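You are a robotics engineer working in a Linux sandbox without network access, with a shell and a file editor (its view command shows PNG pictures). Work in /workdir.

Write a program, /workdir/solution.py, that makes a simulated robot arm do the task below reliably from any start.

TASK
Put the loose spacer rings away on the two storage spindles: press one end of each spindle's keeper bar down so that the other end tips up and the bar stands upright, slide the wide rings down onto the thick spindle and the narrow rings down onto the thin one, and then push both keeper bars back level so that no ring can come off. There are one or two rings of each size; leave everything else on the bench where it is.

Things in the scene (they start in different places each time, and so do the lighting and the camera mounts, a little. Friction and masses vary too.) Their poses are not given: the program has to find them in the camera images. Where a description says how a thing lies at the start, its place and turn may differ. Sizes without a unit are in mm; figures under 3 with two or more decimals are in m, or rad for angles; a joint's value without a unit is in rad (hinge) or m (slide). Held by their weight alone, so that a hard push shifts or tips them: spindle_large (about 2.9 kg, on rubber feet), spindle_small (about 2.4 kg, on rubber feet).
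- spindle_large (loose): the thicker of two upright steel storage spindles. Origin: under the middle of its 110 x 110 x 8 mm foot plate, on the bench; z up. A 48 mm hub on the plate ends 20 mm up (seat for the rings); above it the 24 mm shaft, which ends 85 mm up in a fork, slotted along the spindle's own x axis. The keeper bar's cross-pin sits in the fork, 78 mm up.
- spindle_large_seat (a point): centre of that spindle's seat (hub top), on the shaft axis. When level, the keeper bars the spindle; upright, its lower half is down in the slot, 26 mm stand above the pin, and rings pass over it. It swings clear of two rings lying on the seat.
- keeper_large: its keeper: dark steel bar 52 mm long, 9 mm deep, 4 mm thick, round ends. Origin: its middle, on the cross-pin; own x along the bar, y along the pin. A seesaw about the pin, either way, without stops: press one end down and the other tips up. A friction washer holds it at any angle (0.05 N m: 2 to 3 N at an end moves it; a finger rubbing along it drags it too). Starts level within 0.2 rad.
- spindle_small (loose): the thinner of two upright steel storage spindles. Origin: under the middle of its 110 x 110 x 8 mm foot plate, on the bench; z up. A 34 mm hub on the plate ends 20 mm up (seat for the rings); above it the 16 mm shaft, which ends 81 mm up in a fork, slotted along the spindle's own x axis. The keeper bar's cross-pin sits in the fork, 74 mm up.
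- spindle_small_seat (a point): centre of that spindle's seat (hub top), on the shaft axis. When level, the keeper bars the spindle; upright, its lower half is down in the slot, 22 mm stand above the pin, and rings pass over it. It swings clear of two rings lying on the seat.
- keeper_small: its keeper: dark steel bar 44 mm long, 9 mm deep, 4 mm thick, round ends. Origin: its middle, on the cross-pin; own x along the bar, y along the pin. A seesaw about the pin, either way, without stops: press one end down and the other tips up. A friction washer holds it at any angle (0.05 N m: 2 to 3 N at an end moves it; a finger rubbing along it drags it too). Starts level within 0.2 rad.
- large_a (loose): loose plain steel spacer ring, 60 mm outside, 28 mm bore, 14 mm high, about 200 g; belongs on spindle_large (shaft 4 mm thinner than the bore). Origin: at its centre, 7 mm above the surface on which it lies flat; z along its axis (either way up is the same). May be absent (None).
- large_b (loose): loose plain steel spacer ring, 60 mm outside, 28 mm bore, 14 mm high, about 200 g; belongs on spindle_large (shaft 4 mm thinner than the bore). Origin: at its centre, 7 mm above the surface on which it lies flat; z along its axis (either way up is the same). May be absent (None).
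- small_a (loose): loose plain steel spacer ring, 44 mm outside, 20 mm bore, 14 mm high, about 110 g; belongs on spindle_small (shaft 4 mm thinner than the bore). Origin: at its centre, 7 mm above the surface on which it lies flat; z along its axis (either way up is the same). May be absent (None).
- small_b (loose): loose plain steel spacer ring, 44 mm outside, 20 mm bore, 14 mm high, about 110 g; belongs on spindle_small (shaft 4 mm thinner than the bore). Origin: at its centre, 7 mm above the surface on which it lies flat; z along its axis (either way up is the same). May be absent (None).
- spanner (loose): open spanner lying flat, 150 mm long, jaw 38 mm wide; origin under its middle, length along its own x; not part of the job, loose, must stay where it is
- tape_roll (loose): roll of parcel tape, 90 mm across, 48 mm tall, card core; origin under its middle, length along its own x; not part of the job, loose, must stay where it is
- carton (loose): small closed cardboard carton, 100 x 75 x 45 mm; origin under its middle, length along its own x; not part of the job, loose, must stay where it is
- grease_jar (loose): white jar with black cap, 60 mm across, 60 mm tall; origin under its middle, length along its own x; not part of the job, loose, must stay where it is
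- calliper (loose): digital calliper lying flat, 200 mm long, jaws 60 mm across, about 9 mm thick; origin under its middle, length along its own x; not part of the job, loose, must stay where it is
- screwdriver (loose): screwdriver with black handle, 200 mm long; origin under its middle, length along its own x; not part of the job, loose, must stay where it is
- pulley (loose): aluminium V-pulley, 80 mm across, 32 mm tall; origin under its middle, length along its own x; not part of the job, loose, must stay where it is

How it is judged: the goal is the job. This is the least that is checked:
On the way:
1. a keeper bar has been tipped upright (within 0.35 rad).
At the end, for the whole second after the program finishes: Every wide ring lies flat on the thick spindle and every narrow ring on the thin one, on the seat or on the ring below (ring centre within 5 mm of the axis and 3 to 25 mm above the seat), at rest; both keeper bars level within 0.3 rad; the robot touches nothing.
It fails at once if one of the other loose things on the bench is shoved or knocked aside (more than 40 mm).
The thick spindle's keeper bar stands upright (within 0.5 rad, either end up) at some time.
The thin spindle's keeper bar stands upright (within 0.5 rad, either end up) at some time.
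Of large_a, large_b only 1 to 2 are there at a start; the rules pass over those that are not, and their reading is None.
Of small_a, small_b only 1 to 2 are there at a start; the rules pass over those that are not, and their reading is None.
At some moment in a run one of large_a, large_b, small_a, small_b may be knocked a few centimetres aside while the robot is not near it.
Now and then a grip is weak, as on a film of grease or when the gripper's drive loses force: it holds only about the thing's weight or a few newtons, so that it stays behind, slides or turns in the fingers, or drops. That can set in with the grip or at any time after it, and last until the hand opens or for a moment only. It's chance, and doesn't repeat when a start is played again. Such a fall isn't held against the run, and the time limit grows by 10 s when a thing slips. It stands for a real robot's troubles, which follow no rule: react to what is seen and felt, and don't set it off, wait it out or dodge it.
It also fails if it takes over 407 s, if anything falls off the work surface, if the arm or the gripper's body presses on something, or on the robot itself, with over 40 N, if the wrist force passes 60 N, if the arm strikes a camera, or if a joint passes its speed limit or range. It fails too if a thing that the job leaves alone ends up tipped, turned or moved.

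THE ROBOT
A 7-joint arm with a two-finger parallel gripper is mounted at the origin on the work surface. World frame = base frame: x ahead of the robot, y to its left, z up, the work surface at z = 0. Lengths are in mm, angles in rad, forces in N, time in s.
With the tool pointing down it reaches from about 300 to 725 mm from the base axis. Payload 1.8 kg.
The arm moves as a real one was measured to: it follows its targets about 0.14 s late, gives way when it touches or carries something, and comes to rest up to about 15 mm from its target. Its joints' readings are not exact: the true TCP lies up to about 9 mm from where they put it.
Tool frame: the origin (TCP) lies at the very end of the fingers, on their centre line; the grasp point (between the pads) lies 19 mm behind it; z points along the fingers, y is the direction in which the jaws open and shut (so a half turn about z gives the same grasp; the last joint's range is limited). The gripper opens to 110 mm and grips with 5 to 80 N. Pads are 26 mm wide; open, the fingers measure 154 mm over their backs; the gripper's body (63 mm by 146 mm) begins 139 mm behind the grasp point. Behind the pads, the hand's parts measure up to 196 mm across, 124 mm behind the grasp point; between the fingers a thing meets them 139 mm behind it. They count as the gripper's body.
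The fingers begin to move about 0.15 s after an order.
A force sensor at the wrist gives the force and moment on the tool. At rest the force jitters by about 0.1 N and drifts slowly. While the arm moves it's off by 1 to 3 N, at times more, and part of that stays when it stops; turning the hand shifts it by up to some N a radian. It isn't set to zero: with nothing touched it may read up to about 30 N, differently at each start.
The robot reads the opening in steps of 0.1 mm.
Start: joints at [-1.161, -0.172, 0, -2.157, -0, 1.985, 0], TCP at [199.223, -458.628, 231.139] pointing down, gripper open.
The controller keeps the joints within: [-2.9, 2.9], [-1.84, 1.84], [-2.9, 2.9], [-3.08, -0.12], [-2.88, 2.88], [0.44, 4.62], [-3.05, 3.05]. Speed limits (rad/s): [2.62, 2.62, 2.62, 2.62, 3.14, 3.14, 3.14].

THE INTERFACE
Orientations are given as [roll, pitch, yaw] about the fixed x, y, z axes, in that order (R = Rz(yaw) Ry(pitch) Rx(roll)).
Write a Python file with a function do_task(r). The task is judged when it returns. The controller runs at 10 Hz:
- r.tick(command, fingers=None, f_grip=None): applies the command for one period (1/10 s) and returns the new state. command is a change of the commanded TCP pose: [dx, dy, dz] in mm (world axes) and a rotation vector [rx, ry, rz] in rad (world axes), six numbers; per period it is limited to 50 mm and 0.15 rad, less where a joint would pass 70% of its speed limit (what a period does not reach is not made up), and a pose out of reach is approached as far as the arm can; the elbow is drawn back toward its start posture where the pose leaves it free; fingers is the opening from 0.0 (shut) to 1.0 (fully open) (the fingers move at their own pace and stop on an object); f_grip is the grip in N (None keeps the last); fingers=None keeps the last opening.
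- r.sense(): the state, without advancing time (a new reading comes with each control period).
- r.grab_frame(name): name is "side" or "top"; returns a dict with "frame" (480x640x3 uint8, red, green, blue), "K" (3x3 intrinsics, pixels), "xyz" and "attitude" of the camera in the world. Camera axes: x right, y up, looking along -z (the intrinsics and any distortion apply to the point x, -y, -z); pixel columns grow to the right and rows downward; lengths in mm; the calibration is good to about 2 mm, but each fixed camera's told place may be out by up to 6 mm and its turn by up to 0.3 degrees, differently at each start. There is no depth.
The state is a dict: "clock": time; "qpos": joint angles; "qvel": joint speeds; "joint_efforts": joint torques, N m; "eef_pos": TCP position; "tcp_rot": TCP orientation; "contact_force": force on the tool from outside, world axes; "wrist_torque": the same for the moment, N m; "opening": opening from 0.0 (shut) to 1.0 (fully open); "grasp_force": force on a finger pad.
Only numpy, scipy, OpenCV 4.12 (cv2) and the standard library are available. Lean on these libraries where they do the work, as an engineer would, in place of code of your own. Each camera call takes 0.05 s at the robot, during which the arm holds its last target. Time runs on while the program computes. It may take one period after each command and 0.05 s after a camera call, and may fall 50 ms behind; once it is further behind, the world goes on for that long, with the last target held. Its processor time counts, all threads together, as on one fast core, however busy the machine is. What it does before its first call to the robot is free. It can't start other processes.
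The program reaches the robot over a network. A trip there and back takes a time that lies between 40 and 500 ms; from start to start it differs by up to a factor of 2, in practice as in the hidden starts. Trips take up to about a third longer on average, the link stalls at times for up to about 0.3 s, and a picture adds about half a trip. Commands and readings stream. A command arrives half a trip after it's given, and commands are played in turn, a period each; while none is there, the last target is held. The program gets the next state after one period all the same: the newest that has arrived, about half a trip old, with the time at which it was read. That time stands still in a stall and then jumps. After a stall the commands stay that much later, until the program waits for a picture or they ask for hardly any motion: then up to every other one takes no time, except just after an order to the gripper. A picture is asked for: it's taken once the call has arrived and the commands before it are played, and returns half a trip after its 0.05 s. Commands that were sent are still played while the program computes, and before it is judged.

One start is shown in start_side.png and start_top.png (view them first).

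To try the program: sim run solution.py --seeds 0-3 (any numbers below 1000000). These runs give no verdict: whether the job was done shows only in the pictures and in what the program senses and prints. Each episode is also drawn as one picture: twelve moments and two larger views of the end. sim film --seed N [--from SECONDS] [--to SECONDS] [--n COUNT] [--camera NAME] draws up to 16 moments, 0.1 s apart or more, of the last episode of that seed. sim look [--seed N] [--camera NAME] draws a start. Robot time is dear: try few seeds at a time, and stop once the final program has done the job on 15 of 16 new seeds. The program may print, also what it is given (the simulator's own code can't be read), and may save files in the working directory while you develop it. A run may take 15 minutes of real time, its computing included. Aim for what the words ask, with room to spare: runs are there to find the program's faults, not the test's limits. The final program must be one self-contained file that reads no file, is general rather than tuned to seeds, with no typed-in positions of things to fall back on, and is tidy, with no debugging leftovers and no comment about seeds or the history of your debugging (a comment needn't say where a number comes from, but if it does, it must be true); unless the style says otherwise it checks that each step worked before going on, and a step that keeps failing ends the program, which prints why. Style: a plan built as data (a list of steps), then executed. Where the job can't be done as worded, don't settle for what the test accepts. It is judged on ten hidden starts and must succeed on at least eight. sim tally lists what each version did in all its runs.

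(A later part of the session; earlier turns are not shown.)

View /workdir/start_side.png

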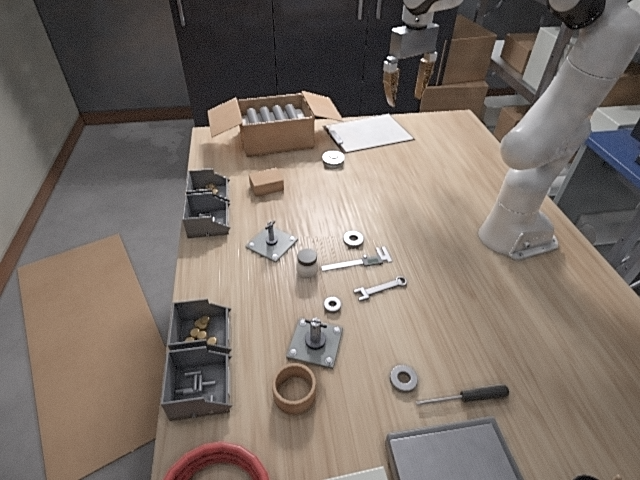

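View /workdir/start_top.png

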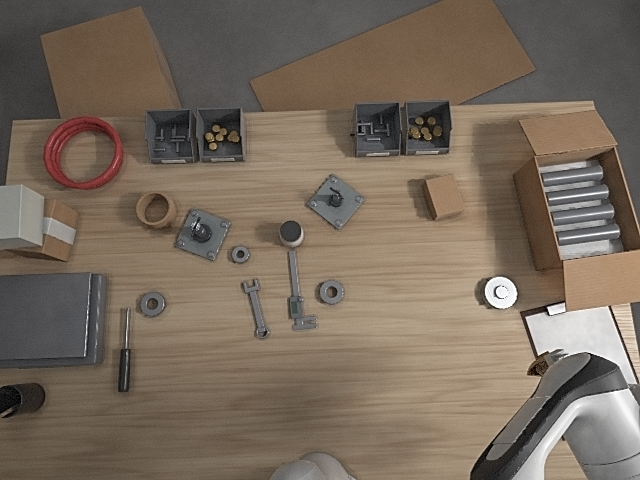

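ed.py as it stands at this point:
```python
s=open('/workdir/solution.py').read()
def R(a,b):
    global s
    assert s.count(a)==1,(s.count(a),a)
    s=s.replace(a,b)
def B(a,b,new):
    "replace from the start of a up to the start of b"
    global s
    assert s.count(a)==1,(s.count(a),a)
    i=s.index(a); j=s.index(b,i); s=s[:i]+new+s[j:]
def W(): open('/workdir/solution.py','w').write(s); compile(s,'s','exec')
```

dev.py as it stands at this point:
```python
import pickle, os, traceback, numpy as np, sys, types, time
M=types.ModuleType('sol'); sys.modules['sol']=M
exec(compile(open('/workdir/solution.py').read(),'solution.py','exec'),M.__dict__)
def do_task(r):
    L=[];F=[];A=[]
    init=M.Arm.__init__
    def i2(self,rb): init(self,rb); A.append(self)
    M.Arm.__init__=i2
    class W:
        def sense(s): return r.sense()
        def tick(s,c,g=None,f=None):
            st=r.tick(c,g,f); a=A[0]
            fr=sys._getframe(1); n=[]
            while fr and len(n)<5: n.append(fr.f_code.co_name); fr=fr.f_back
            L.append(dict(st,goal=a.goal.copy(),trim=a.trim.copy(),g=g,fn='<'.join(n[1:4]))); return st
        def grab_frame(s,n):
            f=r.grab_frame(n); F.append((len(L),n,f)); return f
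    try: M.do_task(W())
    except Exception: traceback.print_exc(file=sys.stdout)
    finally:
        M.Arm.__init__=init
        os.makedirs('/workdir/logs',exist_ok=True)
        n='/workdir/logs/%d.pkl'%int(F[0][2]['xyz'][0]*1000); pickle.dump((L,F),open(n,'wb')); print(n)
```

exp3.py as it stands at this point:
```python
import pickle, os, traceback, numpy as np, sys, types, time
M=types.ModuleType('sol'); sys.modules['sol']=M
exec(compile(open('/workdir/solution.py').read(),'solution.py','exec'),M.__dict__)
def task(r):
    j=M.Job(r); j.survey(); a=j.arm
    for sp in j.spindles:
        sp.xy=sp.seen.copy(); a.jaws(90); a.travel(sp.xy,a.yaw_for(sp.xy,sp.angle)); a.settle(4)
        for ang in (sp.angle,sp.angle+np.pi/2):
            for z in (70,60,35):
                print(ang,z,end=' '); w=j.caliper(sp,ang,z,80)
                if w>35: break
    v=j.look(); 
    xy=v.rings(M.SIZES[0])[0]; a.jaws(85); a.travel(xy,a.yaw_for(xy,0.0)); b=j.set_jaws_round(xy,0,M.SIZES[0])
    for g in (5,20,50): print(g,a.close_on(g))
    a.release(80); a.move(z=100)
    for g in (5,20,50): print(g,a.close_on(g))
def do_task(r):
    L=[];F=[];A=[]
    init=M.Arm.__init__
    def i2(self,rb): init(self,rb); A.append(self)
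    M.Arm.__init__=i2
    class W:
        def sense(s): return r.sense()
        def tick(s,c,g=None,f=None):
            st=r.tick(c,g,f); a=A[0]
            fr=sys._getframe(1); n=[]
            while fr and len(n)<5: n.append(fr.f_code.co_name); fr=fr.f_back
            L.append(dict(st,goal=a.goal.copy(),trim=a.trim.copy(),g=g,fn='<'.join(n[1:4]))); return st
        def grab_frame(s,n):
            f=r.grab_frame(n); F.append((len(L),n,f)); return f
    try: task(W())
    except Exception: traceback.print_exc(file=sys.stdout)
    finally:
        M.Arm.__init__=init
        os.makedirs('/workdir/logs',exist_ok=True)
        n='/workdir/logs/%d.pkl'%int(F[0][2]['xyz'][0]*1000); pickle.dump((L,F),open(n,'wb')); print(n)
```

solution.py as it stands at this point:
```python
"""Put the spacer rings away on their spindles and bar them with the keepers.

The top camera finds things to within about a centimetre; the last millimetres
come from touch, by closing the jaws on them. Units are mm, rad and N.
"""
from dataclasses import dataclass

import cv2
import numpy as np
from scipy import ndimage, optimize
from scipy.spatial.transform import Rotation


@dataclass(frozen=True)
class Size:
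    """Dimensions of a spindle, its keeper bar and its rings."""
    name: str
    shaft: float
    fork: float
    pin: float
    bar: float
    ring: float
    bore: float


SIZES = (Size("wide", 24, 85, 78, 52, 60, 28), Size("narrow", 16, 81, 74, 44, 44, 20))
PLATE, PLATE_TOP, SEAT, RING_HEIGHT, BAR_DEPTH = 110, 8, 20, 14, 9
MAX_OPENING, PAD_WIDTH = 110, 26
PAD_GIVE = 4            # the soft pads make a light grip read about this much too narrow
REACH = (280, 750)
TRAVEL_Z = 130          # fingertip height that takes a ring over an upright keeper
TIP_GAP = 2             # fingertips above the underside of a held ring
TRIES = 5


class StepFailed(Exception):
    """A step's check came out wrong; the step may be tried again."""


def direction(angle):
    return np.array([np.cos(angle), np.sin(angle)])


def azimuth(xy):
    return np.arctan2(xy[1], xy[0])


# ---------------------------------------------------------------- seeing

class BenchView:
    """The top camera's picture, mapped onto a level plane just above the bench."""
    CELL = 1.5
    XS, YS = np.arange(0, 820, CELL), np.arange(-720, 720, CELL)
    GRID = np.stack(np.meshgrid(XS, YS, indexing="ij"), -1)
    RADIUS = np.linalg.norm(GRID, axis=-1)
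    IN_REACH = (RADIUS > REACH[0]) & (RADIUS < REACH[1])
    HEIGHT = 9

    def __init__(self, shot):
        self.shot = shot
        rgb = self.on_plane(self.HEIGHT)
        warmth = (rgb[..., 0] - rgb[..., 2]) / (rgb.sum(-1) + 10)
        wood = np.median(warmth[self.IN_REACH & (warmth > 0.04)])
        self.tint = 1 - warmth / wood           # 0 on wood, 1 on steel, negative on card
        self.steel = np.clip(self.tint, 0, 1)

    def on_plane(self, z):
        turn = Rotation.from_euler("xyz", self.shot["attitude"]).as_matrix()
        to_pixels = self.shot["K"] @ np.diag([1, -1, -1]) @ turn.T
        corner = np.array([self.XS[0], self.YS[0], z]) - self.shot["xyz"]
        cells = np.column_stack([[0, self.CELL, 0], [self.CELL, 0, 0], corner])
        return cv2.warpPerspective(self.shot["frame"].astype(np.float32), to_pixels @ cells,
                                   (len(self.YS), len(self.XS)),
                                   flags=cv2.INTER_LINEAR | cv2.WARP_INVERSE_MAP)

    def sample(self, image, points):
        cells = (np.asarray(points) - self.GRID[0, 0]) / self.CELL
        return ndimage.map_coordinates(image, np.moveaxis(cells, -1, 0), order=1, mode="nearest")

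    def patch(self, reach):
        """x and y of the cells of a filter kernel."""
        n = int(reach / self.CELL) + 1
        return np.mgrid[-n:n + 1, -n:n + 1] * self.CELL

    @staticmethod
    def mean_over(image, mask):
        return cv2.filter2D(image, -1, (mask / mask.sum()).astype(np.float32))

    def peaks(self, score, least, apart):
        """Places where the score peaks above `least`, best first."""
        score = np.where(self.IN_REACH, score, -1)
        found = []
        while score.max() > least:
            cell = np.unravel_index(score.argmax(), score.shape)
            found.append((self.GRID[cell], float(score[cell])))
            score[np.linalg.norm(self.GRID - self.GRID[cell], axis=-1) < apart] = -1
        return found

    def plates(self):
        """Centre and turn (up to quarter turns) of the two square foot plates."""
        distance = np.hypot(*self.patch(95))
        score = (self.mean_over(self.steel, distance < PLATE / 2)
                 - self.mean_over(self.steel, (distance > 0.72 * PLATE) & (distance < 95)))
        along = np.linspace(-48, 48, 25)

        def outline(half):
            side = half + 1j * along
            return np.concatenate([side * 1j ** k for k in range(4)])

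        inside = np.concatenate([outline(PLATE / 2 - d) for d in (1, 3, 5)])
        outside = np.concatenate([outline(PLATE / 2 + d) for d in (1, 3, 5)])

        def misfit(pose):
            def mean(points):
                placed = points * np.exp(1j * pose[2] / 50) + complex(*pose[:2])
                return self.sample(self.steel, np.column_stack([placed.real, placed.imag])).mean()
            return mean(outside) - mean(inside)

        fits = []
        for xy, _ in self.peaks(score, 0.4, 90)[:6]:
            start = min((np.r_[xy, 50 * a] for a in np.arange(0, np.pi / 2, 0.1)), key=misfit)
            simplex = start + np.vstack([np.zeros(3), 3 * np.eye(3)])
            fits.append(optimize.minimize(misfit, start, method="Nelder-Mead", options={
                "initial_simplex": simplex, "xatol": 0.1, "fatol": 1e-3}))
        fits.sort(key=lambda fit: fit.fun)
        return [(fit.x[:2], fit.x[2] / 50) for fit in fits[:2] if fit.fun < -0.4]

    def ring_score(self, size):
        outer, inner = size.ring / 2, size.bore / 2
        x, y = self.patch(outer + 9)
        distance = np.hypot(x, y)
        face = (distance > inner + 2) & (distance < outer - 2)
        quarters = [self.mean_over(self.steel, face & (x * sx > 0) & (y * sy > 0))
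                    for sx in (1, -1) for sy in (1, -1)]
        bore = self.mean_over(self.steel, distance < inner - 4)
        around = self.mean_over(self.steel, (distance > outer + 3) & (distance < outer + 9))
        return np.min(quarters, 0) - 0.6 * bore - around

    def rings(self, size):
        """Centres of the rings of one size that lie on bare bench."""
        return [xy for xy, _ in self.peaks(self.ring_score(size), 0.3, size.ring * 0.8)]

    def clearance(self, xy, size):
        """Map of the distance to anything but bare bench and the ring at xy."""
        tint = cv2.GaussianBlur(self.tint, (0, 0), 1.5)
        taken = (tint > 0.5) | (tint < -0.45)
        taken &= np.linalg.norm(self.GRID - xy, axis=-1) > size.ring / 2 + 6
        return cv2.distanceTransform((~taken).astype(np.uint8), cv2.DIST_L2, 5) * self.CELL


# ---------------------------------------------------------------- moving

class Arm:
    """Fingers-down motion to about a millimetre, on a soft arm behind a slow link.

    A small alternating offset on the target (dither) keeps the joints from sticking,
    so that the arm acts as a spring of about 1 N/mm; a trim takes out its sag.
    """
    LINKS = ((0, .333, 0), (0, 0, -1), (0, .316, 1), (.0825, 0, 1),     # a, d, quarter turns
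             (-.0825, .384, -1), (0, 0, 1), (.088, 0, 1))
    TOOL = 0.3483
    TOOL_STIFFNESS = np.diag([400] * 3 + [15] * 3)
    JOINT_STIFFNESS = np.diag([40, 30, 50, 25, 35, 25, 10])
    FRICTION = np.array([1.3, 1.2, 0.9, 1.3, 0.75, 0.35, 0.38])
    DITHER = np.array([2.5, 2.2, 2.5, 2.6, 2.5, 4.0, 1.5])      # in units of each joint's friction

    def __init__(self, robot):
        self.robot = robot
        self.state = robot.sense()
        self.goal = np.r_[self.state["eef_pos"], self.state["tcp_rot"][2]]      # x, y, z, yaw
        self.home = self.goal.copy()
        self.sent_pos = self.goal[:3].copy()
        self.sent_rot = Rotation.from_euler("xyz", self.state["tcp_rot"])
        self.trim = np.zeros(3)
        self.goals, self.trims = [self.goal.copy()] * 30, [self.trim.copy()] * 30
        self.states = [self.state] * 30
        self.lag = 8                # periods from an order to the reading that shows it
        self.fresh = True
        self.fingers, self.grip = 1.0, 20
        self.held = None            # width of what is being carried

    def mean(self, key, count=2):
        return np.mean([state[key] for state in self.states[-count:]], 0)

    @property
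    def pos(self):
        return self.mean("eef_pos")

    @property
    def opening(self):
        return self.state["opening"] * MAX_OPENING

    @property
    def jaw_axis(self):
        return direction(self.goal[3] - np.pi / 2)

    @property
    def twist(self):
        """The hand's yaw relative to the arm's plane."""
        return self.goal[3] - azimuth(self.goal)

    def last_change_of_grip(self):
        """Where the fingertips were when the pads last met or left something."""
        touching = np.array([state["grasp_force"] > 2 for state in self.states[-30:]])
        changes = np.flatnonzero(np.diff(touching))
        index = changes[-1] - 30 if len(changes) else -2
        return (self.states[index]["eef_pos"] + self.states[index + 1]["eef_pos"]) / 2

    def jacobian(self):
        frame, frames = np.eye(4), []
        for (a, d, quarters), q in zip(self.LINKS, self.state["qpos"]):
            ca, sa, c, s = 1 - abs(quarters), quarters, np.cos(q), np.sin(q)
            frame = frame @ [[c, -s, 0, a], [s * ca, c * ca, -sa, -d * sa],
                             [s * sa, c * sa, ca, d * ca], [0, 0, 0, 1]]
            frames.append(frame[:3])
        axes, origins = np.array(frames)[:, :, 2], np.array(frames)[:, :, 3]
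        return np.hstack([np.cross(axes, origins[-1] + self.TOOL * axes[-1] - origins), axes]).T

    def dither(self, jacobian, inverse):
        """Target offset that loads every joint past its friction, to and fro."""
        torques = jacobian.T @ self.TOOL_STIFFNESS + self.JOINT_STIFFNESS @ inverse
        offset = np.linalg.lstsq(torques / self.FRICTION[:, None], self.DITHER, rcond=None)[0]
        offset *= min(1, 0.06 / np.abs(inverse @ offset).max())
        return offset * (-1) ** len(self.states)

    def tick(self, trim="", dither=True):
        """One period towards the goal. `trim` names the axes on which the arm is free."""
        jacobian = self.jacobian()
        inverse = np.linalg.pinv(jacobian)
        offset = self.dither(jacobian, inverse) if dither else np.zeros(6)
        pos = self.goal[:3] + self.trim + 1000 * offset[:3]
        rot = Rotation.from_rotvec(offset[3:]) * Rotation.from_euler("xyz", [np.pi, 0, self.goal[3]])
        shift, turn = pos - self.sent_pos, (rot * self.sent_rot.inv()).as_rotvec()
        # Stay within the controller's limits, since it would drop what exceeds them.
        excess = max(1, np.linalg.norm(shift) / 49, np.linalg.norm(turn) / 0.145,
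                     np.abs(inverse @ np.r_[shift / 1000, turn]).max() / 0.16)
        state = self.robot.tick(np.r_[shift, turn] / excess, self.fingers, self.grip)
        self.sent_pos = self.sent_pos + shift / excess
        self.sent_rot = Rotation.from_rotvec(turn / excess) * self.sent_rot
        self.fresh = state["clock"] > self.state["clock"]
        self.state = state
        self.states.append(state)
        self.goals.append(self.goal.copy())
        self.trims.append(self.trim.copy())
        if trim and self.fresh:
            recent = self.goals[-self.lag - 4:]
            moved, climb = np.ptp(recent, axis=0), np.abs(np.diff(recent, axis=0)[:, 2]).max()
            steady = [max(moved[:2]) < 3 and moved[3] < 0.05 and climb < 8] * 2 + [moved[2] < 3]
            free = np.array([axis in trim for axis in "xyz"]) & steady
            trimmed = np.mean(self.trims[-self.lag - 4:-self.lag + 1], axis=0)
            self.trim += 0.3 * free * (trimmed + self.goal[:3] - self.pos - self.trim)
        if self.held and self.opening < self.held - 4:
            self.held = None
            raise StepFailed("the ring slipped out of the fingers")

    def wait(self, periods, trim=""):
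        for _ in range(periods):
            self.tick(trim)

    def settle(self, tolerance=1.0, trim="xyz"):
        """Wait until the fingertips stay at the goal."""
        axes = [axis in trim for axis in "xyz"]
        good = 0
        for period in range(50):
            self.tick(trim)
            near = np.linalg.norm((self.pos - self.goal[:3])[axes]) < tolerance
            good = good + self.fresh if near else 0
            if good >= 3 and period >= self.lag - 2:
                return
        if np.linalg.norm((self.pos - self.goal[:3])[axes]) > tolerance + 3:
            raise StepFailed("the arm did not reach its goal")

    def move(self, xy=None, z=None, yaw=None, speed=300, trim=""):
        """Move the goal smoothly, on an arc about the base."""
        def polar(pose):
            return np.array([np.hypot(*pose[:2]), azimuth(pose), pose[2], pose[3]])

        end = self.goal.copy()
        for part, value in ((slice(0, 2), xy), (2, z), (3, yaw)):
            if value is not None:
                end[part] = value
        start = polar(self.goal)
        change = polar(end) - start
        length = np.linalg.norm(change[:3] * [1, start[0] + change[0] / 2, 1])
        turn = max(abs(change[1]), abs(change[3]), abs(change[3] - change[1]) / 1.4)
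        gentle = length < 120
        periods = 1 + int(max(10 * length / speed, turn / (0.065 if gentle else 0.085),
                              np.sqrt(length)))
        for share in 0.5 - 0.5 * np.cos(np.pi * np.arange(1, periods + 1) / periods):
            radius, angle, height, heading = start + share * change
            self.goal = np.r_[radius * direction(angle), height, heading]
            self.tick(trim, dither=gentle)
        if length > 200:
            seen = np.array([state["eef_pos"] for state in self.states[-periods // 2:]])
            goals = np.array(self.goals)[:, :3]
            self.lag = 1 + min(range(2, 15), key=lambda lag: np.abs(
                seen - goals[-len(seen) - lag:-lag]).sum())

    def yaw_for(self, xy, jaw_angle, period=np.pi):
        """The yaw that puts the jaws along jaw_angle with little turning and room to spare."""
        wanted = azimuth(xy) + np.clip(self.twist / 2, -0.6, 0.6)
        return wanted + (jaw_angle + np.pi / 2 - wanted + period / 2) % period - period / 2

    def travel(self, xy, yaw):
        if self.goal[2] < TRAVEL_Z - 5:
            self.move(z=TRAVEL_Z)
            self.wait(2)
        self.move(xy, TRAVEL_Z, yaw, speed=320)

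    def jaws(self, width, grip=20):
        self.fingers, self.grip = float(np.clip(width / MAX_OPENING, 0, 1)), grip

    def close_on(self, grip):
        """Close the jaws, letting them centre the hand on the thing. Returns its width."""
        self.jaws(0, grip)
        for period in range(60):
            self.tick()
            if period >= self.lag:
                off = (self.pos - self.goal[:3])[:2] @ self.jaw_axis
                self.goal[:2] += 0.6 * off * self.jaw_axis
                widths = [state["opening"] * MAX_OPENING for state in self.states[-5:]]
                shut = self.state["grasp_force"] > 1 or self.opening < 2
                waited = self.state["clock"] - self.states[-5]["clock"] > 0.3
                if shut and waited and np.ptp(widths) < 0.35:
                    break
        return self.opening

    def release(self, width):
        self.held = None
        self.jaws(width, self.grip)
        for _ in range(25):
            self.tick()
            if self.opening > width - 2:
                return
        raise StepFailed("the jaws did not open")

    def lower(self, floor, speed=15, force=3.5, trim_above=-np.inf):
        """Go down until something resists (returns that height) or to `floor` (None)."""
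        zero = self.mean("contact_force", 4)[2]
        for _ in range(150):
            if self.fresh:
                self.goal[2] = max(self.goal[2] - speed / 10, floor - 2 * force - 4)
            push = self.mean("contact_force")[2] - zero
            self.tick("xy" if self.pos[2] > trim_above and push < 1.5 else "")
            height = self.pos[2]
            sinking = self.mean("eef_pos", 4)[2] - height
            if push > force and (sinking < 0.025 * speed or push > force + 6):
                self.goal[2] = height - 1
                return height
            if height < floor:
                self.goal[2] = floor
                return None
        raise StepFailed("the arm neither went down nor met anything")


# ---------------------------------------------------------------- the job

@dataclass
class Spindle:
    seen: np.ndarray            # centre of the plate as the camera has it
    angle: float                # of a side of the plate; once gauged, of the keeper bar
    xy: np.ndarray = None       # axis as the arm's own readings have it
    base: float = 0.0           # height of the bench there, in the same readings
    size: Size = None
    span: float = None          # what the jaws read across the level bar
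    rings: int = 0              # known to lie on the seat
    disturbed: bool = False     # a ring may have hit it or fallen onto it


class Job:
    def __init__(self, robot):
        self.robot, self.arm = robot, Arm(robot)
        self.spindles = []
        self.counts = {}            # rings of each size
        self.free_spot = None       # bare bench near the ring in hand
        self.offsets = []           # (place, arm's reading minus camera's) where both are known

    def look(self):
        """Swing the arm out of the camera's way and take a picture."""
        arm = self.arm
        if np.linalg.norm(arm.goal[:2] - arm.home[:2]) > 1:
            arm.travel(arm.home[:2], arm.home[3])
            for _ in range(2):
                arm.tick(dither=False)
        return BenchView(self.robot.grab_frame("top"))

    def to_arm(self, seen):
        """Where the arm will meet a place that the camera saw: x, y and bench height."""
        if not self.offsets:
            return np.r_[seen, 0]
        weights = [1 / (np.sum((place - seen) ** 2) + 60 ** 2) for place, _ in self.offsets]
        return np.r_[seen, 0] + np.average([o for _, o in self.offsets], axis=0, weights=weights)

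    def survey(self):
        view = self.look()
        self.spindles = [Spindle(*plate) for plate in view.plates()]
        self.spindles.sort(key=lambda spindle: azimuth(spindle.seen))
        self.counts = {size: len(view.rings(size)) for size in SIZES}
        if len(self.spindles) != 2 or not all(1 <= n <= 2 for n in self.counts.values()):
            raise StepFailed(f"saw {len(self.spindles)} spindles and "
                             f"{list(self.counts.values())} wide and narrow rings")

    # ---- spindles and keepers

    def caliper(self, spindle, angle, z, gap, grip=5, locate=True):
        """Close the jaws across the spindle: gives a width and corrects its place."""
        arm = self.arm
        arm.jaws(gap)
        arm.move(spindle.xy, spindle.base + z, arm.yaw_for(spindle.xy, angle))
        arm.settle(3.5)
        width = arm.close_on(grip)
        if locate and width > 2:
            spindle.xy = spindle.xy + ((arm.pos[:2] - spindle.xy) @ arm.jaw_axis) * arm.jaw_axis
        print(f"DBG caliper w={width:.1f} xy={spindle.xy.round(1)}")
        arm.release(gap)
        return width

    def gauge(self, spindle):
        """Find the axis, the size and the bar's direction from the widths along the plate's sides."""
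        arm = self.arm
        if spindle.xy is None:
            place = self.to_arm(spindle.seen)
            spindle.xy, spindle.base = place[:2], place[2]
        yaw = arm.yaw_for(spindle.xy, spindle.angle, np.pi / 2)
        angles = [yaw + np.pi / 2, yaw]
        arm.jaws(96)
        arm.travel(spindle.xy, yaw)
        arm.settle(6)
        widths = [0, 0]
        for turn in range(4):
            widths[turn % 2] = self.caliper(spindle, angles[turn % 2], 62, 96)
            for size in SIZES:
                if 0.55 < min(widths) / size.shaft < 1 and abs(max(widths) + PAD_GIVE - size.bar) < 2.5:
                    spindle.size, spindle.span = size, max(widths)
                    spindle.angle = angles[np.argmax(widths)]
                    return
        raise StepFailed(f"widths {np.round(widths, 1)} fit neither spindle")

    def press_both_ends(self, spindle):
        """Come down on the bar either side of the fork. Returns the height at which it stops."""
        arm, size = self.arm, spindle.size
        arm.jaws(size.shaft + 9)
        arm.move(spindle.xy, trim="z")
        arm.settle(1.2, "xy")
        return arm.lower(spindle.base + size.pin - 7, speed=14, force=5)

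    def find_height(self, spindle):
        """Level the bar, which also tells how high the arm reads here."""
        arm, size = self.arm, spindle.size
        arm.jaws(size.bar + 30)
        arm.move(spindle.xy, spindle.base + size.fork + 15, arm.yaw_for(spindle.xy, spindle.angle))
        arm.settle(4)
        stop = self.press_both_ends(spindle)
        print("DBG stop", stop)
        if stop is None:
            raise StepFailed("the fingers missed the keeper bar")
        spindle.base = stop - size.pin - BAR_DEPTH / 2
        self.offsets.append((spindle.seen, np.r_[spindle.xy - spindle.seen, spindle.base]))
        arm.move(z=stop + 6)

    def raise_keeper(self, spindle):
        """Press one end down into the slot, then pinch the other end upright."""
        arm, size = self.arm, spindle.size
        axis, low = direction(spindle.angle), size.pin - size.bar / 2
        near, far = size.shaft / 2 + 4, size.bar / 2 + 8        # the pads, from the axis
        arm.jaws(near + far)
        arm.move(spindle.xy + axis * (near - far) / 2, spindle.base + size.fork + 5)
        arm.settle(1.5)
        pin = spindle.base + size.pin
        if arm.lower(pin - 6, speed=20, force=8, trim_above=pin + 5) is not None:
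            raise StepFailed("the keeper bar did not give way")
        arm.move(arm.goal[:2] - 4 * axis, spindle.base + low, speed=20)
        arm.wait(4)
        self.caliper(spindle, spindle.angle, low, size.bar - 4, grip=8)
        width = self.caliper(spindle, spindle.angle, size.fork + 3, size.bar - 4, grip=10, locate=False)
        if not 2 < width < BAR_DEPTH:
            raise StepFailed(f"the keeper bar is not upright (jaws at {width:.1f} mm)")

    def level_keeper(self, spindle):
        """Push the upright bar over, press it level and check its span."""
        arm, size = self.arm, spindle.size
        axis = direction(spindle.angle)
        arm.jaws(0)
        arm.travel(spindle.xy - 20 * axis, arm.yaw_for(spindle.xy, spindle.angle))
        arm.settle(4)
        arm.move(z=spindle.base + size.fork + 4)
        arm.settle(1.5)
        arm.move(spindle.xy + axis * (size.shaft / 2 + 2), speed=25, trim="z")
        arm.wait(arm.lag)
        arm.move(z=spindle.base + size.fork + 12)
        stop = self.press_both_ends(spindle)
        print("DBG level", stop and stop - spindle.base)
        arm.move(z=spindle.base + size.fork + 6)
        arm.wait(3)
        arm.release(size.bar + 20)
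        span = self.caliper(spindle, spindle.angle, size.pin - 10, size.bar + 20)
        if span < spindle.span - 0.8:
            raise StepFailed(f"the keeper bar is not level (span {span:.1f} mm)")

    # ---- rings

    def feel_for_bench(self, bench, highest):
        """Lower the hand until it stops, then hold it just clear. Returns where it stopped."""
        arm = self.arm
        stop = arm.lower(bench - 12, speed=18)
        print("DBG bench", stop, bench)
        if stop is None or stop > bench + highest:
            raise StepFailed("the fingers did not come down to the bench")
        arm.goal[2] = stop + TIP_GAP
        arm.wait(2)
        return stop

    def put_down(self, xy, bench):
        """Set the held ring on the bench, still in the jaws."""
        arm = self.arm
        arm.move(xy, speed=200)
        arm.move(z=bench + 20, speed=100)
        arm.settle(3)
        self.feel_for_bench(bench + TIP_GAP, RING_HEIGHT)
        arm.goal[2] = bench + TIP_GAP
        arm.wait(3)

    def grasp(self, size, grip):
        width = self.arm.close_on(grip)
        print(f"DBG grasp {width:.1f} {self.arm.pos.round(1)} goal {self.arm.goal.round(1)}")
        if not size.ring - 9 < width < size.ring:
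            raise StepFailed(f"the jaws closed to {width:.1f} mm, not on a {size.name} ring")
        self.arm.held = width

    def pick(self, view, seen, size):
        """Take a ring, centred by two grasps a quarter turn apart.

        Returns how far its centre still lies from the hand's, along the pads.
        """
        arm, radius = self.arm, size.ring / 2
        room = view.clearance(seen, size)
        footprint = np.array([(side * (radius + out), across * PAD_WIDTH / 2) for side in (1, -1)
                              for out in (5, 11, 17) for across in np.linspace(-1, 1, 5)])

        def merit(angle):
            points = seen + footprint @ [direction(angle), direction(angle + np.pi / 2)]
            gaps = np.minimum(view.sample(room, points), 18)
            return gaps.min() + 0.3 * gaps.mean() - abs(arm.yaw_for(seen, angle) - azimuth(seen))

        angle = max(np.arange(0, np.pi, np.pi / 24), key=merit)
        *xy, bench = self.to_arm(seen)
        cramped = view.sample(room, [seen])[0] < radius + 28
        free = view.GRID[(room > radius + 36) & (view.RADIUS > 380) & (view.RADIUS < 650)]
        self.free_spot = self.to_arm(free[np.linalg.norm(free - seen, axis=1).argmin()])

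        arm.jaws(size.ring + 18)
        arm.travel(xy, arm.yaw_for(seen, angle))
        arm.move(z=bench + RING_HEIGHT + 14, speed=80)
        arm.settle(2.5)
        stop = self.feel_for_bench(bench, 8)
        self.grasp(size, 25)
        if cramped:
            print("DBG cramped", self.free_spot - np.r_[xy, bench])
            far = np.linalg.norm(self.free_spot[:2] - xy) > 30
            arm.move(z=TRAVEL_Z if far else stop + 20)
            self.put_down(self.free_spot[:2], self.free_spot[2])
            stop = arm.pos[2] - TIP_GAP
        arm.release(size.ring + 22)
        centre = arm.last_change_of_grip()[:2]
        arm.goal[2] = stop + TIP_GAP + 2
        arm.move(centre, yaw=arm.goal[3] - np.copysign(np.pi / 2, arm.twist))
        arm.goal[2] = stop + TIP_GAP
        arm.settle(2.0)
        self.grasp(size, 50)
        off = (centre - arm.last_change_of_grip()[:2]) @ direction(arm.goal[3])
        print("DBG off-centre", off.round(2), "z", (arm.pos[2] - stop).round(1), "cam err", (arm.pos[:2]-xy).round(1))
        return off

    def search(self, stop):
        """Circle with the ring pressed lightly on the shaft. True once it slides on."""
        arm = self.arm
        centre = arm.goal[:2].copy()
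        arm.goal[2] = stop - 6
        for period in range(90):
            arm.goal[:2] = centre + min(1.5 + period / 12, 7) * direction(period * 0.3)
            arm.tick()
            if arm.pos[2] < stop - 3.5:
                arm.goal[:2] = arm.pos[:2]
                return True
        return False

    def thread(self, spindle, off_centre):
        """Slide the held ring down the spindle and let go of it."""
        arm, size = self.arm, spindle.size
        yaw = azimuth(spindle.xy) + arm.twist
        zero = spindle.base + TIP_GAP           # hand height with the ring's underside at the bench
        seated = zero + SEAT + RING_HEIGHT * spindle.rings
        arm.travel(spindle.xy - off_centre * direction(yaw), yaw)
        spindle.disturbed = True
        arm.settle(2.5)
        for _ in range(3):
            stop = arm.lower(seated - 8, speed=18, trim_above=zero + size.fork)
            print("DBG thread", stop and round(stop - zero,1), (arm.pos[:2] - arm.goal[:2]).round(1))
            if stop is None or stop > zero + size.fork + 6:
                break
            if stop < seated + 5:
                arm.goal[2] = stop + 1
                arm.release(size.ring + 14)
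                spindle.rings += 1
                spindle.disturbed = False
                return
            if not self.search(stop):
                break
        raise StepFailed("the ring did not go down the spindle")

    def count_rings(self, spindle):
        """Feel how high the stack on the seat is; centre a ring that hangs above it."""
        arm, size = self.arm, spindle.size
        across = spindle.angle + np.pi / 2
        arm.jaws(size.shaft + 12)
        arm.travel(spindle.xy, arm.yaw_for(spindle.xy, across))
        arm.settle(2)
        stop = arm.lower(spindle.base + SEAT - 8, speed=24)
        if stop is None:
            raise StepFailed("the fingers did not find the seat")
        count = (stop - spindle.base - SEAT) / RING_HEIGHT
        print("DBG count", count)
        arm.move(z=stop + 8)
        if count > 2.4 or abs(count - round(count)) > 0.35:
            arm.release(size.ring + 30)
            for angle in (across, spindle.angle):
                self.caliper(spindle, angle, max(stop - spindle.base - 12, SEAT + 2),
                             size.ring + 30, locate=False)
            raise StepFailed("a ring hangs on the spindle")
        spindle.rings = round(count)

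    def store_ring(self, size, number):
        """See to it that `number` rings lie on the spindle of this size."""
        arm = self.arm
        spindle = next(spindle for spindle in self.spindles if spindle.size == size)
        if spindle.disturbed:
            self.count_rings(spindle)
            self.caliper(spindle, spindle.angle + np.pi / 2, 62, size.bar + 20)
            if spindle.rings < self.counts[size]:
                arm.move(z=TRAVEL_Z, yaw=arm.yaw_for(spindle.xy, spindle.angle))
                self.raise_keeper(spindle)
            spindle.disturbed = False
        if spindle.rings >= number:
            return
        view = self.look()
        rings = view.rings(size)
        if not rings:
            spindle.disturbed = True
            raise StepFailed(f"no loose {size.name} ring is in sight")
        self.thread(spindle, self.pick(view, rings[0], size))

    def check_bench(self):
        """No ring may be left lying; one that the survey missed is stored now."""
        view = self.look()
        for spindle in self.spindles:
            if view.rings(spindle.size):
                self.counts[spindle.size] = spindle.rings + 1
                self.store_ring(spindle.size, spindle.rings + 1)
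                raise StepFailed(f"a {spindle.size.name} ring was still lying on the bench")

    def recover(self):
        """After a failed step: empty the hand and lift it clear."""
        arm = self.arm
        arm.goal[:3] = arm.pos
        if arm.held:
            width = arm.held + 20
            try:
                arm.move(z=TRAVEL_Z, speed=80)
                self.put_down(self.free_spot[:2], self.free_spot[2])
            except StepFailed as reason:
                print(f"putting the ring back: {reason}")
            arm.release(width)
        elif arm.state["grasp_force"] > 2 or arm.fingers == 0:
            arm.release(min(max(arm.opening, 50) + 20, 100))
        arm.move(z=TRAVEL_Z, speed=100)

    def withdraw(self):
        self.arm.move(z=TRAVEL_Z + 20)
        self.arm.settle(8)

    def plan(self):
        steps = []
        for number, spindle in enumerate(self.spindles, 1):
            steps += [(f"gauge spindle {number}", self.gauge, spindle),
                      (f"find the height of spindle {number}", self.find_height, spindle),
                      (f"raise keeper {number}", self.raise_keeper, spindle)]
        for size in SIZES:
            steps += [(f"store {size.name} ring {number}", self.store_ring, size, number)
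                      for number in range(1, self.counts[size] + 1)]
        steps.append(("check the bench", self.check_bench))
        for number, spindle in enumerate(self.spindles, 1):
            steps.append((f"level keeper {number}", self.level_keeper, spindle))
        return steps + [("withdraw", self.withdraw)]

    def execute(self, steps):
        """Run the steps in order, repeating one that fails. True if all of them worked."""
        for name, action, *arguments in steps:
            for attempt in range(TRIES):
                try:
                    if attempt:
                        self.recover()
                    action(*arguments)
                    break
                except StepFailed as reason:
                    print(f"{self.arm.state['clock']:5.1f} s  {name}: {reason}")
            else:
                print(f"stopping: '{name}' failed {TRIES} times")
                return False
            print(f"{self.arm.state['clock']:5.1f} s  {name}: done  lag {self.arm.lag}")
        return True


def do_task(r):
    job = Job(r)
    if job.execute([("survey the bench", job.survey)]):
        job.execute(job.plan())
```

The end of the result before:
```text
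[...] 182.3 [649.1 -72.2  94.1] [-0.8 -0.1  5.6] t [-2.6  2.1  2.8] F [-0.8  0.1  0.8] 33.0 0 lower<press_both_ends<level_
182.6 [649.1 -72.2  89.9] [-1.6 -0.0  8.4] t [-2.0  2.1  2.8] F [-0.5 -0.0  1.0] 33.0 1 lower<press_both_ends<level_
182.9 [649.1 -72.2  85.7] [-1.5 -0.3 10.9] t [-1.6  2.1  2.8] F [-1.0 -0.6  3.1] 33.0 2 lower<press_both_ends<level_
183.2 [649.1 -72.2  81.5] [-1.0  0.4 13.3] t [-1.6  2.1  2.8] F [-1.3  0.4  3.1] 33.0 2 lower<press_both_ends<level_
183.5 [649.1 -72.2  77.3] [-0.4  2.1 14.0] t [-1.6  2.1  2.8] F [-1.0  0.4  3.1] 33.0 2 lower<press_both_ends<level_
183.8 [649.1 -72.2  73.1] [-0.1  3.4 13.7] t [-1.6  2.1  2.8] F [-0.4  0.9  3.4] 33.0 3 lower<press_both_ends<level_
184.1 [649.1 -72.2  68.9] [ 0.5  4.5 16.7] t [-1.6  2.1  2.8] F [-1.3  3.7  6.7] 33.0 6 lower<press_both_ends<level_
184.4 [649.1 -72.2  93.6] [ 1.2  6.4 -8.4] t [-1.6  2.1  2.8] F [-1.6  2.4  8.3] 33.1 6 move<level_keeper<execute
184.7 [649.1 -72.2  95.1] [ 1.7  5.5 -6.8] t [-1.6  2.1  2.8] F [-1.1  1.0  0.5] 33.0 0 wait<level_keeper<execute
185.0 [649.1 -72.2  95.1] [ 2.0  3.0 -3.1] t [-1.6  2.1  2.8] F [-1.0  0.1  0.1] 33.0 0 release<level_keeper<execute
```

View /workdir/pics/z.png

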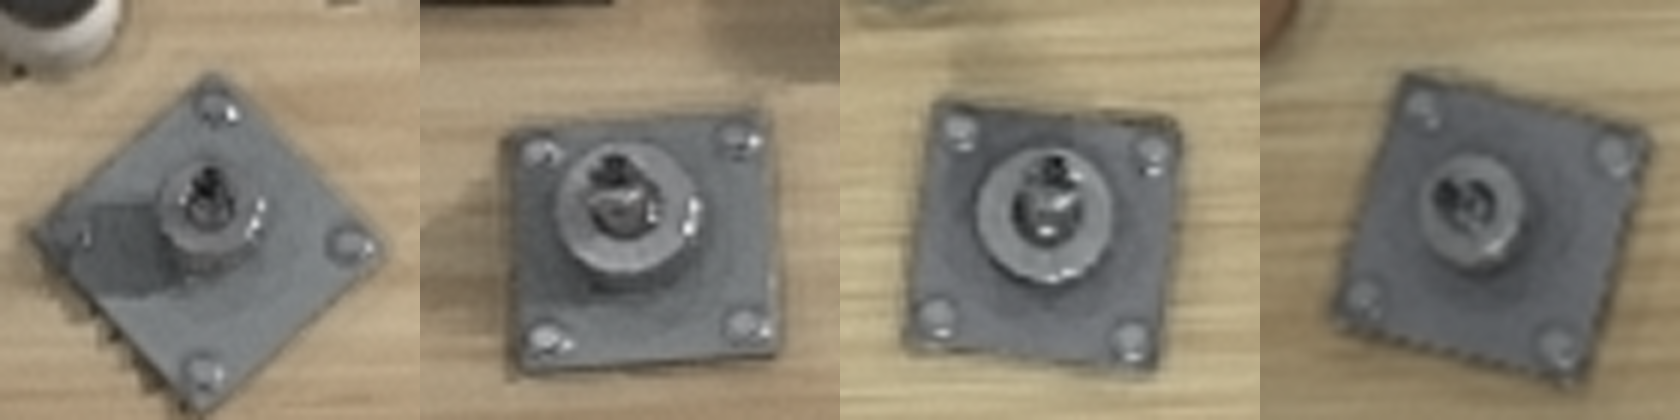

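```bash
cd /workdir; python3 - <<'E'
import cv2
im=cv2.imread('pics/film_22_0.png');print(im.shape)
cv2.imwrite('pics/z.png',cv2.resize(im[850:1030,780:960],None,fx=5,fy=5,interpolation=cv2.INTER_CUBIC))
d=open('dev.py').read()
d=d.replace("def do_task(r):","""def task(r):
    j=M.Job(r); j.survey(); a=j.arm; sp=j.spindles[0]
    j.gauge(sp); j.find_height(sp); a.release(70)
    for z in (69,66,64,62,59,55,50): print(z,end=' '); j.caliper(sp,sp.angle,z,60)
def do_task(r):""").replace("M.do_task(W())","task(W())")
open('exp5.py','w').write(d)
E
sim run exp5.py --seeds 0-0
```

View /workdir/pics/z.png

```text
(1125, 1200, 3)
seed 0: ran (39.0 s, 1.0 s of it while the program computed)
  peaks (forces smoothed over 0.04 s; joint_speed as a share of its limit): {'wrist_N': 10.77, 'joint_speed': 0.33}
  printed:
    DBG caliper w=10.4 xy=[692.6 -45.9]
    DBG caliper w=40.2 xy=[694.7 -44.1]
    DBG stop 82.41245923727791
    69 DBG caliper w=40.4 xy=[694.6 -44.2]
    66 DBG caliper w=40.4 xy=[694.6 -44.2]
    64 DBG caliper w=40.4 xy=[694.6 -44.2]
    62 DBG caliper w=40.4 xy=[694.6 -44.3]
    59 DBG caliper w=40.3 xy=[694.6 -44.3]
    55 DBG caliper w=40.4 xy=[694.5 -44.3]
    50 DBG caliper w=40.4 xy=[694.5 -44.4]
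    /workdir/logs/308390.pkl
seed 0 drawn, picture: /workdir/pics/film_23_0.png
1 run
```

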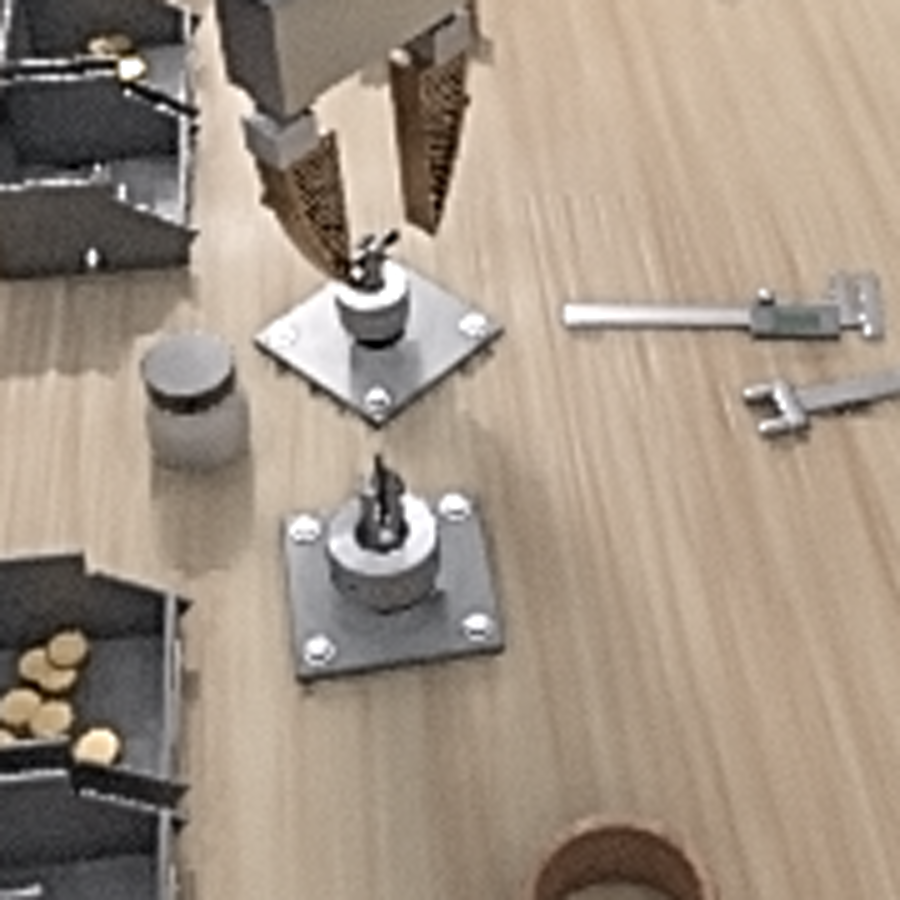

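```bash
cd /workdir; python3 - <<'E'
from ed import *
R("""        arm.jaws(size.shaft + 9)
        arm.move(spindle.xy, trim="z")
        arm.settle(1.2, "xy")
        return arm.lower(spindle.base + size.pin - 7, speed=14, force=5)
""","""        arm.jaws(size.bar - 16)
        arm.move(spindle.xy, spindle.base + size.fork + 15, arm.yaw_for(spindle.xy, spindle.angle))
        arm.settle(1.5)
        return arm.lower(spindle.base + size.pin - 14, speed=18, force=10)
""")
B("        arm.jaws(size.bar + 30)\n","        stop = self.press_both_ends(spindle)\n        print(\"DBG stop","        arm.move(z=spindle.base + size.fork + 15)\n        arm.wait(3)\n")
B("        arm.settle(4)\n        arm.move(z=spindle.base + size.fork + 4)","        span = self.caliper",'''        arm.settle(5)
        arm.move(z=spindle.base + size.fork + 4, speed=80)
        arm.settle(2)
        arm.move(spindle.xy + axis * (size.bar / 2 + 4), speed=35)
        arm.wait(arm.lag + 2)
        arm.move(z=spindle.base + size.fork + 15)
        arm.wait(2)
        stop = self.press_both_ends(spindle)
        print("DBG level", stop and stop - spindle.base)
        arm.move(z=spindle.base + size.fork + 6)
        arm.wait(arm.lag)
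        arm.release(size.bar + 20)
''')
R("size.ring - 9 <","size.ring - 11 <")
B("    def peaks(","    def plates(",'''    def peaks(self, score, least, apart):
        """Places within reach where the score peaks above `least`, best first."""
        above = self.IN_REACH & (score > least)
        places = self.GRID[above][np.argsort(-score[above])]
        found = []
        while len(places):
            found.append(places[0])
            places = places[np.linalg.norm(places - places[0], axis=1) > apart]
        return found

''')
R("for xy, _ in self.peaks(score, 0.4, 90)[:6]","for xy in self.peaks(score, 0.4, 90)[:6]")
B("    def rings(self","    def clearance(",'''    def rings(self, size):
        """Centres of the rings of one size that lie on bare bench."""
        return self.peaks(self.ring_score(size), 0.32, size.ring * 0.8)

    def fallen_score(self, size, before):
        """How much each place looks like a ring that was not there in the view `before`.

        This needs no wood round the ring: it goes by its two circular edges.
        """
        height = PLATE_TOP + RING_HEIGHT - 3
        now = self.on_plane(height)
        change = np.abs(cv2.GaussianBlur(now - before.on_plane(height), (0, 0), 1)).max(-1)
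        grey = cv2.GaussianBlur(now.mean(-1), (0, 0), 1)
        gx, gy = np.gradient(grey)
        strength = gx ** 2 + gy ** 2 + 4
        x, y = self.patch(size.ring / 2 + 3)
        distance, doubled = np.hypot(x, y), 2 * np.arctan2(y, x)
        edges = 0
        for radius in (size.ring / 2, size.bore / 2):
            circle = np.abs(distance - radius) < 2
            for field, wave in ((gx ** 2 - gy ** 2, np.cos(doubled)), (2 * gx * gy, np.sin(doubled))):
                edges += cv2.filter2D(field / strength, -1, circle * wave / circle.sum()) / 2
        changed = self.mean_over(np.clip(change / 12, 0, 1), distance < size.ring / 2)
        face = self.mean_over(self.steel, (distance > size.bore / 2) & (distance < size.ring / 2))
        return edges * changed * (face > 0.55)

    def fallen_rings(self, size, before, spindles):
        """Centres of rings that have come to lie on or against other things."""
        score = self.fallen_score(size, before)
        others = [xy for other in SIZES if other != size for xy in self.rings(other)]
        for xy in spindles + others:
            score[np.linalg.norm(self.GRID - xy, axis=-1) < 26] = 0
        return self.peaks(score, 0.2, size.ring * 0.8)

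''')
R("        self.spindles = [Spindle(*plate) for plate in view.plates()]","        self.first_view = view\n        self.spindles = [Spindle(*plate) for plate in view.plates()]")
R("        self.spindles = []\n","        self.first_view = None\n        self.spindles = []\n")
R("""        rings = view.rings(size)
        if not rings:""","""        rings = view.rings(size) or view.fallen_rings(size, self.first_view,
                                                      [other.seen for other in self.spindles])
        if not rings:""")
R("""            return gaps.min() + 0.3 * gaps.mean() - abs(arm.yaw_for(seen, angle) - azimuth(seen))
""","""            shafts = min(np.linalg.norm(points - spindle.seen, axis=1).min() for spindle in self.spindles)
            twist = abs(arm.yaw_for(seen, angle) - azimuth(seen))
            return gaps.min() + 0.3 * gaps.mean() + min(shafts, 50) - twist
""")
R("""        stop = self.feel_for_bench(bench, 8)
""","""        stop = self.feel_for_bench(bench, RING_HEIGHT if cramped else 7)
""")
R("bench + RING_HEIGHT + 14, speed=80","bench + RING_HEIGHT + (22 if cramped else 14), speed=80")
R("""            self.put_down(self.free_spot[:2], self.free_spot[2])
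            stop = arm.pos[2] - TIP_GAP
""","""            stop = self.put_down()
""")
R("""        arm.goal[2] = stop + TIP_GAP
        arm.settle(2.0)
""","""        arm.goal[2] = stop + TIP_GAP
        arm.settle(2.0)
        if cramped:
            stop = self.feel_for_bench(self.free_spot[2], 7)
""")
B("    def put_down(","    def grasp(",'''    def put_down(self):
        """Set the held ring on the free spot, still in the jaws."""
        arm, bench = self.arm, self.free_spot[2]
        arm.move(self.free_spot[:2], speed=200)
        arm.move(z=bench + 24, speed=80)
        arm.settle(3)
        return self.feel_for_bench(bench, RING_HEIGHT + 6, gap=0)

''')
R("def feel_for_bench(self, bench, highest):","def feel_for_bench(self, bench, highest, gap=TIP_GAP):")
R("        arm.goal[2] = stop + TIP_GAP\n        arm.wait(2)\n","        arm.goal[2] = stop + gap\n        arm.wait(3)\n")
R("self.put_down(self.free_spot[:2], self.free_spot[2])\n            except","self.put_down()\n            except")
W()
E
sim run dev.py --seeds 2-4
```

```text
seed 2: ran (197.57 s, 2.34 s of it while the program computed)
  peaks (forces smoothed over 0.04 s; joint_speed as a share of its limit): {'wrist_N': 23.07, 'joint_speed': 0.36}
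  printed:
      0.0 s  survey the bench: done  lag 8
    DBG caliper w=40.4 xy=[ 555.9 -235.2]
    DBG caliper w=10.4 xy=[ 555.3 -235.3]
     13.1 s  gauge spindle 1: done  lag 5
    DBG stop 80.45443959287093
     20.8 s  find the height of spindle 1: done  lag 5
    DBG caliper w=12.1 xy=[ 555.3 -235.1]
    DBG caliper w=6.2 xy=[ 555.3 -235.1]
     33.9 s  raise keeper 1: done  lag 5
    DBG caliper w=48.4 xy=[625.6 225.9]
    DBG caliper w=16.3 xy=[624.7 225.6]
     48.3 s  gauge spindle 2: done  lag 7
    DBG stop 84.92564265288519
     57.4 s  find the height of spindle 2: done  lag 7
    DBG caliper w=20.9 xy=[624.6 225.8]
    DBG caliper w=6.7 xy=[624.6 225.8]
     71.4 s  raise keeper 2: done  lag 7
    DBG bench 3.819708785230346 2.2883553963520966
    DBG grasp 56.2 [529.1  66.1   5.4] goal [5.26e+02 6.58e+01 5.80e+00 1.00e-01]
    DBG grasp 55.9 [527.4  66.4   5.2] goal [527.6  65.6   5.8  -1.4]
    DBG off-centre 0.72 z 1.4 cam err [1.4 0.1]
    DBG thread 22.2 [2.3 0.4]
    103.8 s  store wide ring 1: done  lag 5
    DBG bench 4.276890754909125 1.9920688141664369
    DBG grasp 40.6 [ 444.8 -365.7    6.2] goal [ 442.1 -363.6    6.3   -0.7]
    DBG grasp 39.6 [ 444.  -364.4    6. ] goal [ 443.9 -364.7    6.3   -2.2]
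    DBG off-centre 0.52 z 1.7 cam err [ 2.1 -0.5]
    DBG thread 22.6 [ 1.5 -0.9]
    136.2 s  store narrow ring 1: done  lag 5
    139.8 s  check the bench: done  lag 6
    DBG level None
    DBG caliper w=11.8 xy=[ 555.3 -235.1]
    159.7 s  level keeper 1: the keeper bar is not level (span 11.8 mm)
    DBG level 78.33675758825356
    DBG caliper w=40.4 xy=[ 555.3 -235.2]
    174.7 s  level keeper 1: done  lag 5
    DBG level 82.53786562451654
    DBG caliper w=48.4 xy=[624.6 225.8]
    194.3 s  level keeper 2: done  lag 6
    195.9 s  withdraw: done  lag 6
    /workdir/logs/302313.pkl
seed 3: ran (302.82 s, 4.08 s of it while the program computed)
  peaks (forces smoothed over 0.04 s; joint_speed as a share of its limit): {'wrist_N': 18.54, 'joint_speed': 0.35}
  printed:
      0.0 s  survey the bench: done  lag 8
    DBG caliper w=16.3 xy=[ 645.7 -113.8]
    DBG caliper w=47.7 xy=[ 651.7 -112.3]
     13.9 s  gauge spindle 1: done  lag 5
    DBG stop 84.9068992975294
     19.5 s  find the height of spindle 1: done  lag 5
    DBG caliper w=21.0 xy=[ 651.7 -112.3]
    DBG caliper w=6.6 xy=[ 651.7 -112.3]
     32.4 s  raise keeper 1: done  lag 5
    DBG caliper w=10.3 xy=[678.2  65.7]
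    DBG caliper w=40.4 xy=[677.2  67.4]
     45.6 s  gauge spindle 2: done  lag 5
    DBG stop 81.1323843720674
     50.9 s  find the height of spindle 2: done  lag 5
    DBG caliper w=12.6 xy=[677.2  67.5]
    DBG caliper w=6.5 xy=[677.2  67.5]
     63.9 s  raise keeper 2: done  lag 5
    DBG bench 3.799681486801914 2.5215841269117587
    DBG grasp 56.7 [516.9   2.4   5. ] goal [514.8   2.5   5.8   0. ]
    DBG grasp 55.7 [516.2   1.8   5.2] goal [516.3   1.9   5.8   1.6]
    DBG off-centre 0.08 z 1.4 cam err [ 1.5 -1.2]
    DBG thread 22.4 [2.  0.6]
     96.5 s  store wide ring 1: done  lag 5
    DBG bench 4.273882442146709 2.5606070829577687
    DBG grasp 56.9 [482.8 254.6   6.2] goal [480.5 253.3   6.3   0.5]
    DBG grasp 55.4 [482.  254.2   5.8] goal [482.1 254.1   6.3  -1. ]
    DBG off-centre 0.18 z 1.5 cam err [1.8 0.4]
    DBG thread 36.7 [ 1.6 -0.7]
    131.0 s  store wide ring 2: done  lag 6
    DBG bench 5.1648826071283676 2.469529613440228
    DBG grasp 40.4 [ 512.2 -341.5    7.3] goal [ 512.4 -339.7    7.2   -1.7]
    DBG cramped [-6.00840635e+00 -2.99749707e+01  3.00194961e-03]
    DBG bench 7.212870659422768 2.472531563049167
    DBG bench 4.709926824009395 2.472531563049167
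    DBG grasp 41.9 [ 507.3 -372.1    7.1] goal [ 5.060e+02 -3.718e+02  6.700e+00 -1.000e-01]
    DBG off-centre -1.03 z 2.4 cam err [ -3.1 -32.6]
    160.0 s  store narrow ring 1: the ring slipped out of the fingers
    DBG bench 4.182356322315146 2.472537411654877
    DBG grasp 38.9 [ 507.7 -372.8    6.3] goal [ 505.7 -371.3    6.2   -0.7]
    DBG grasp 36.6 [ 507.2 -372.7    5.8] goal [ 507.1 -372.9    6.2    0.9]
    DBG off-centre -0.47 z 1.7 cam err [ 1.3 -1.7]
    DBG thread 21.9 [1.4 0.7]
    192.4 s  store narrow ring 1: done  lag 6
    197.2 s  check the bench: done  lag 6
    DBG level None
    DBG caliper w=20.4 xy=[ 652.2 -112.1]
    219.2 s  level keeper 1: the keeper bar is not level (span 20.4 mm)
    DBG level 75.33617199711551
    DBG caliper w=46.1 xy=[ 651.6 -112.3]
    240.2 s  level keeper 1: the keeper bar is not level (span 46.1 mm)
    DBG level 81.16562193309034
    DBG caliper w=46.2 xy=[ 651.6 -112.3]
    260.4 s  level keeper 1: the keeper bar is not level (span 46.2 mm)
    DBG level 81.09521853064157
    DBG caliper w=46.2 xy=[ 651.6 -112.3]
    280.7 s  level keeper 1: the keeper bar is not level (span 46.2 mm)
    DBG level 81.0106939565134
    DBG caliper w=46.2 xy=[ 651.6 -112.3]
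    301.0 s  level keeper 1: the keeper bar is not level (span 46.2 mm)
    stopping: 'level keeper 1' failed 5 times
    /workdir/logs/315343.pkl
seed 4: ran (234.79 s, 2.37 s of it while the program computed)
  peaks (forces smoothed over 0.04 s; joint_speed as a share of its limit): {'wrist_N': 20.5, 'joint_speed': 0.35}
  printed:
      0.0 s  survey the bench: done  lag 8
    DBG caliper w=40.0 xy=[707.9 -81.4]
    DBG caliper w=10.4 xy=[717.5 -75.6]
     14.0 s  gauge spindle 1: done  lag 6
    DBG stop 81.28294017546634
     22.6 s  find the height of spindle 1: done  lag 6
    DBG caliper w=12.4 xy=[717.3 -75.3]
    DBG caliper w=6.5 xy=[717.3 -75.3]
     34.1 s  raise keeper 1: done  lag 6
    DBG caliper w=48.5 xy=[622.3 137.9]
    DBG caliper w=16.3 xy=[621.  137.6]
     47.3 s  gauge spindle 2: done  lag 7
    DBG stop 84.10593132054979
     56.7 s  find the height of spindle 2: done  lag 7
    DBG caliper w=20.8 xy=[620.9 137.7]
    DBG caliper w=6.6 xy=[620.9 137.7]
     70.0 s  raise keeper 2: done  lag 7
    DBG bench 3.35726412540735 1.873895151445781
    DBG grasp 56.7 [456.9 118.1   4.6] goal [4.538e+02 1.172e+02 5.400e+00 3.000e-01]
    DBG grasp 53.0 [456.6 118.5   4.9] goal [456.7 117.8   5.4  -1.3]
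    DBG off-centre 0.76 z 1.6 cam err [2.9 1. ]
    DBG thread 22.8 [1.7 0.8]
    103.3 s  store wide ring 1: done  lag 6
    DBG bench 2.6293036066630755 2.0487706551149873
    DBG grasp 39.0 [468.7   8.7   4.4] goal [4.661e+02 8.400e+00 4.600e+00 1.000e-01]
    DBG grasp 36.6 [468.    8.6   4.5] goal [468.2   7.9   4.6  -1.4]
    DBG off-centre 0.64 z 1.9 cam err [ 2.  -0.6]
    DBG thread 22.1 [1.3 0.6]
    138.4 s  store narrow ring 1: done  lag 7
    142.6 s  check the bench: done  lag 7
    DBG level None
    DBG caliper w=11.1 xy=[717.3 -75.2]
    163.9 s  level keeper 1: the keeper bar is not level (span 11.1 mm)
    DBG level None
    DBG caliper w=11.2 xy=[717.2 -75.1]
    183.6 s  level keeper 1: the keeper bar is not level (span 11.2 mm)
    DBG level 76.9188532366239
    DBG caliper w=38.2 xy=[717.4 -75.5]
    200.1 s  level keeper 1: the keeper bar is not level (span 38.2 mm)
    DBG level 77.1776136673579
    DBG caliper w=38.2 xy=[717.4 -75.5]
    216.4 s  level keeper 1: the keeper bar is not level (span 38.2 mm)
    DBG level 77.06820171617682
    DBG caliper w=38.2 xy=[717.4 -75.5]
    232.9 s  level keeper 1: the keeper bar is not level (span 38.2 mm)
    stopping: 'level keeper 1' failed 5 times
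    /workdir/logs/291940.pkl
seed 2 drawn, picture: /workdir/pics/film_26_2.png
seed 3 drawn, picture: /workdir/pics/film_26_3.png
seed 4 drawn, picture: /workdir/pics/film_26_4.png
3 run
```

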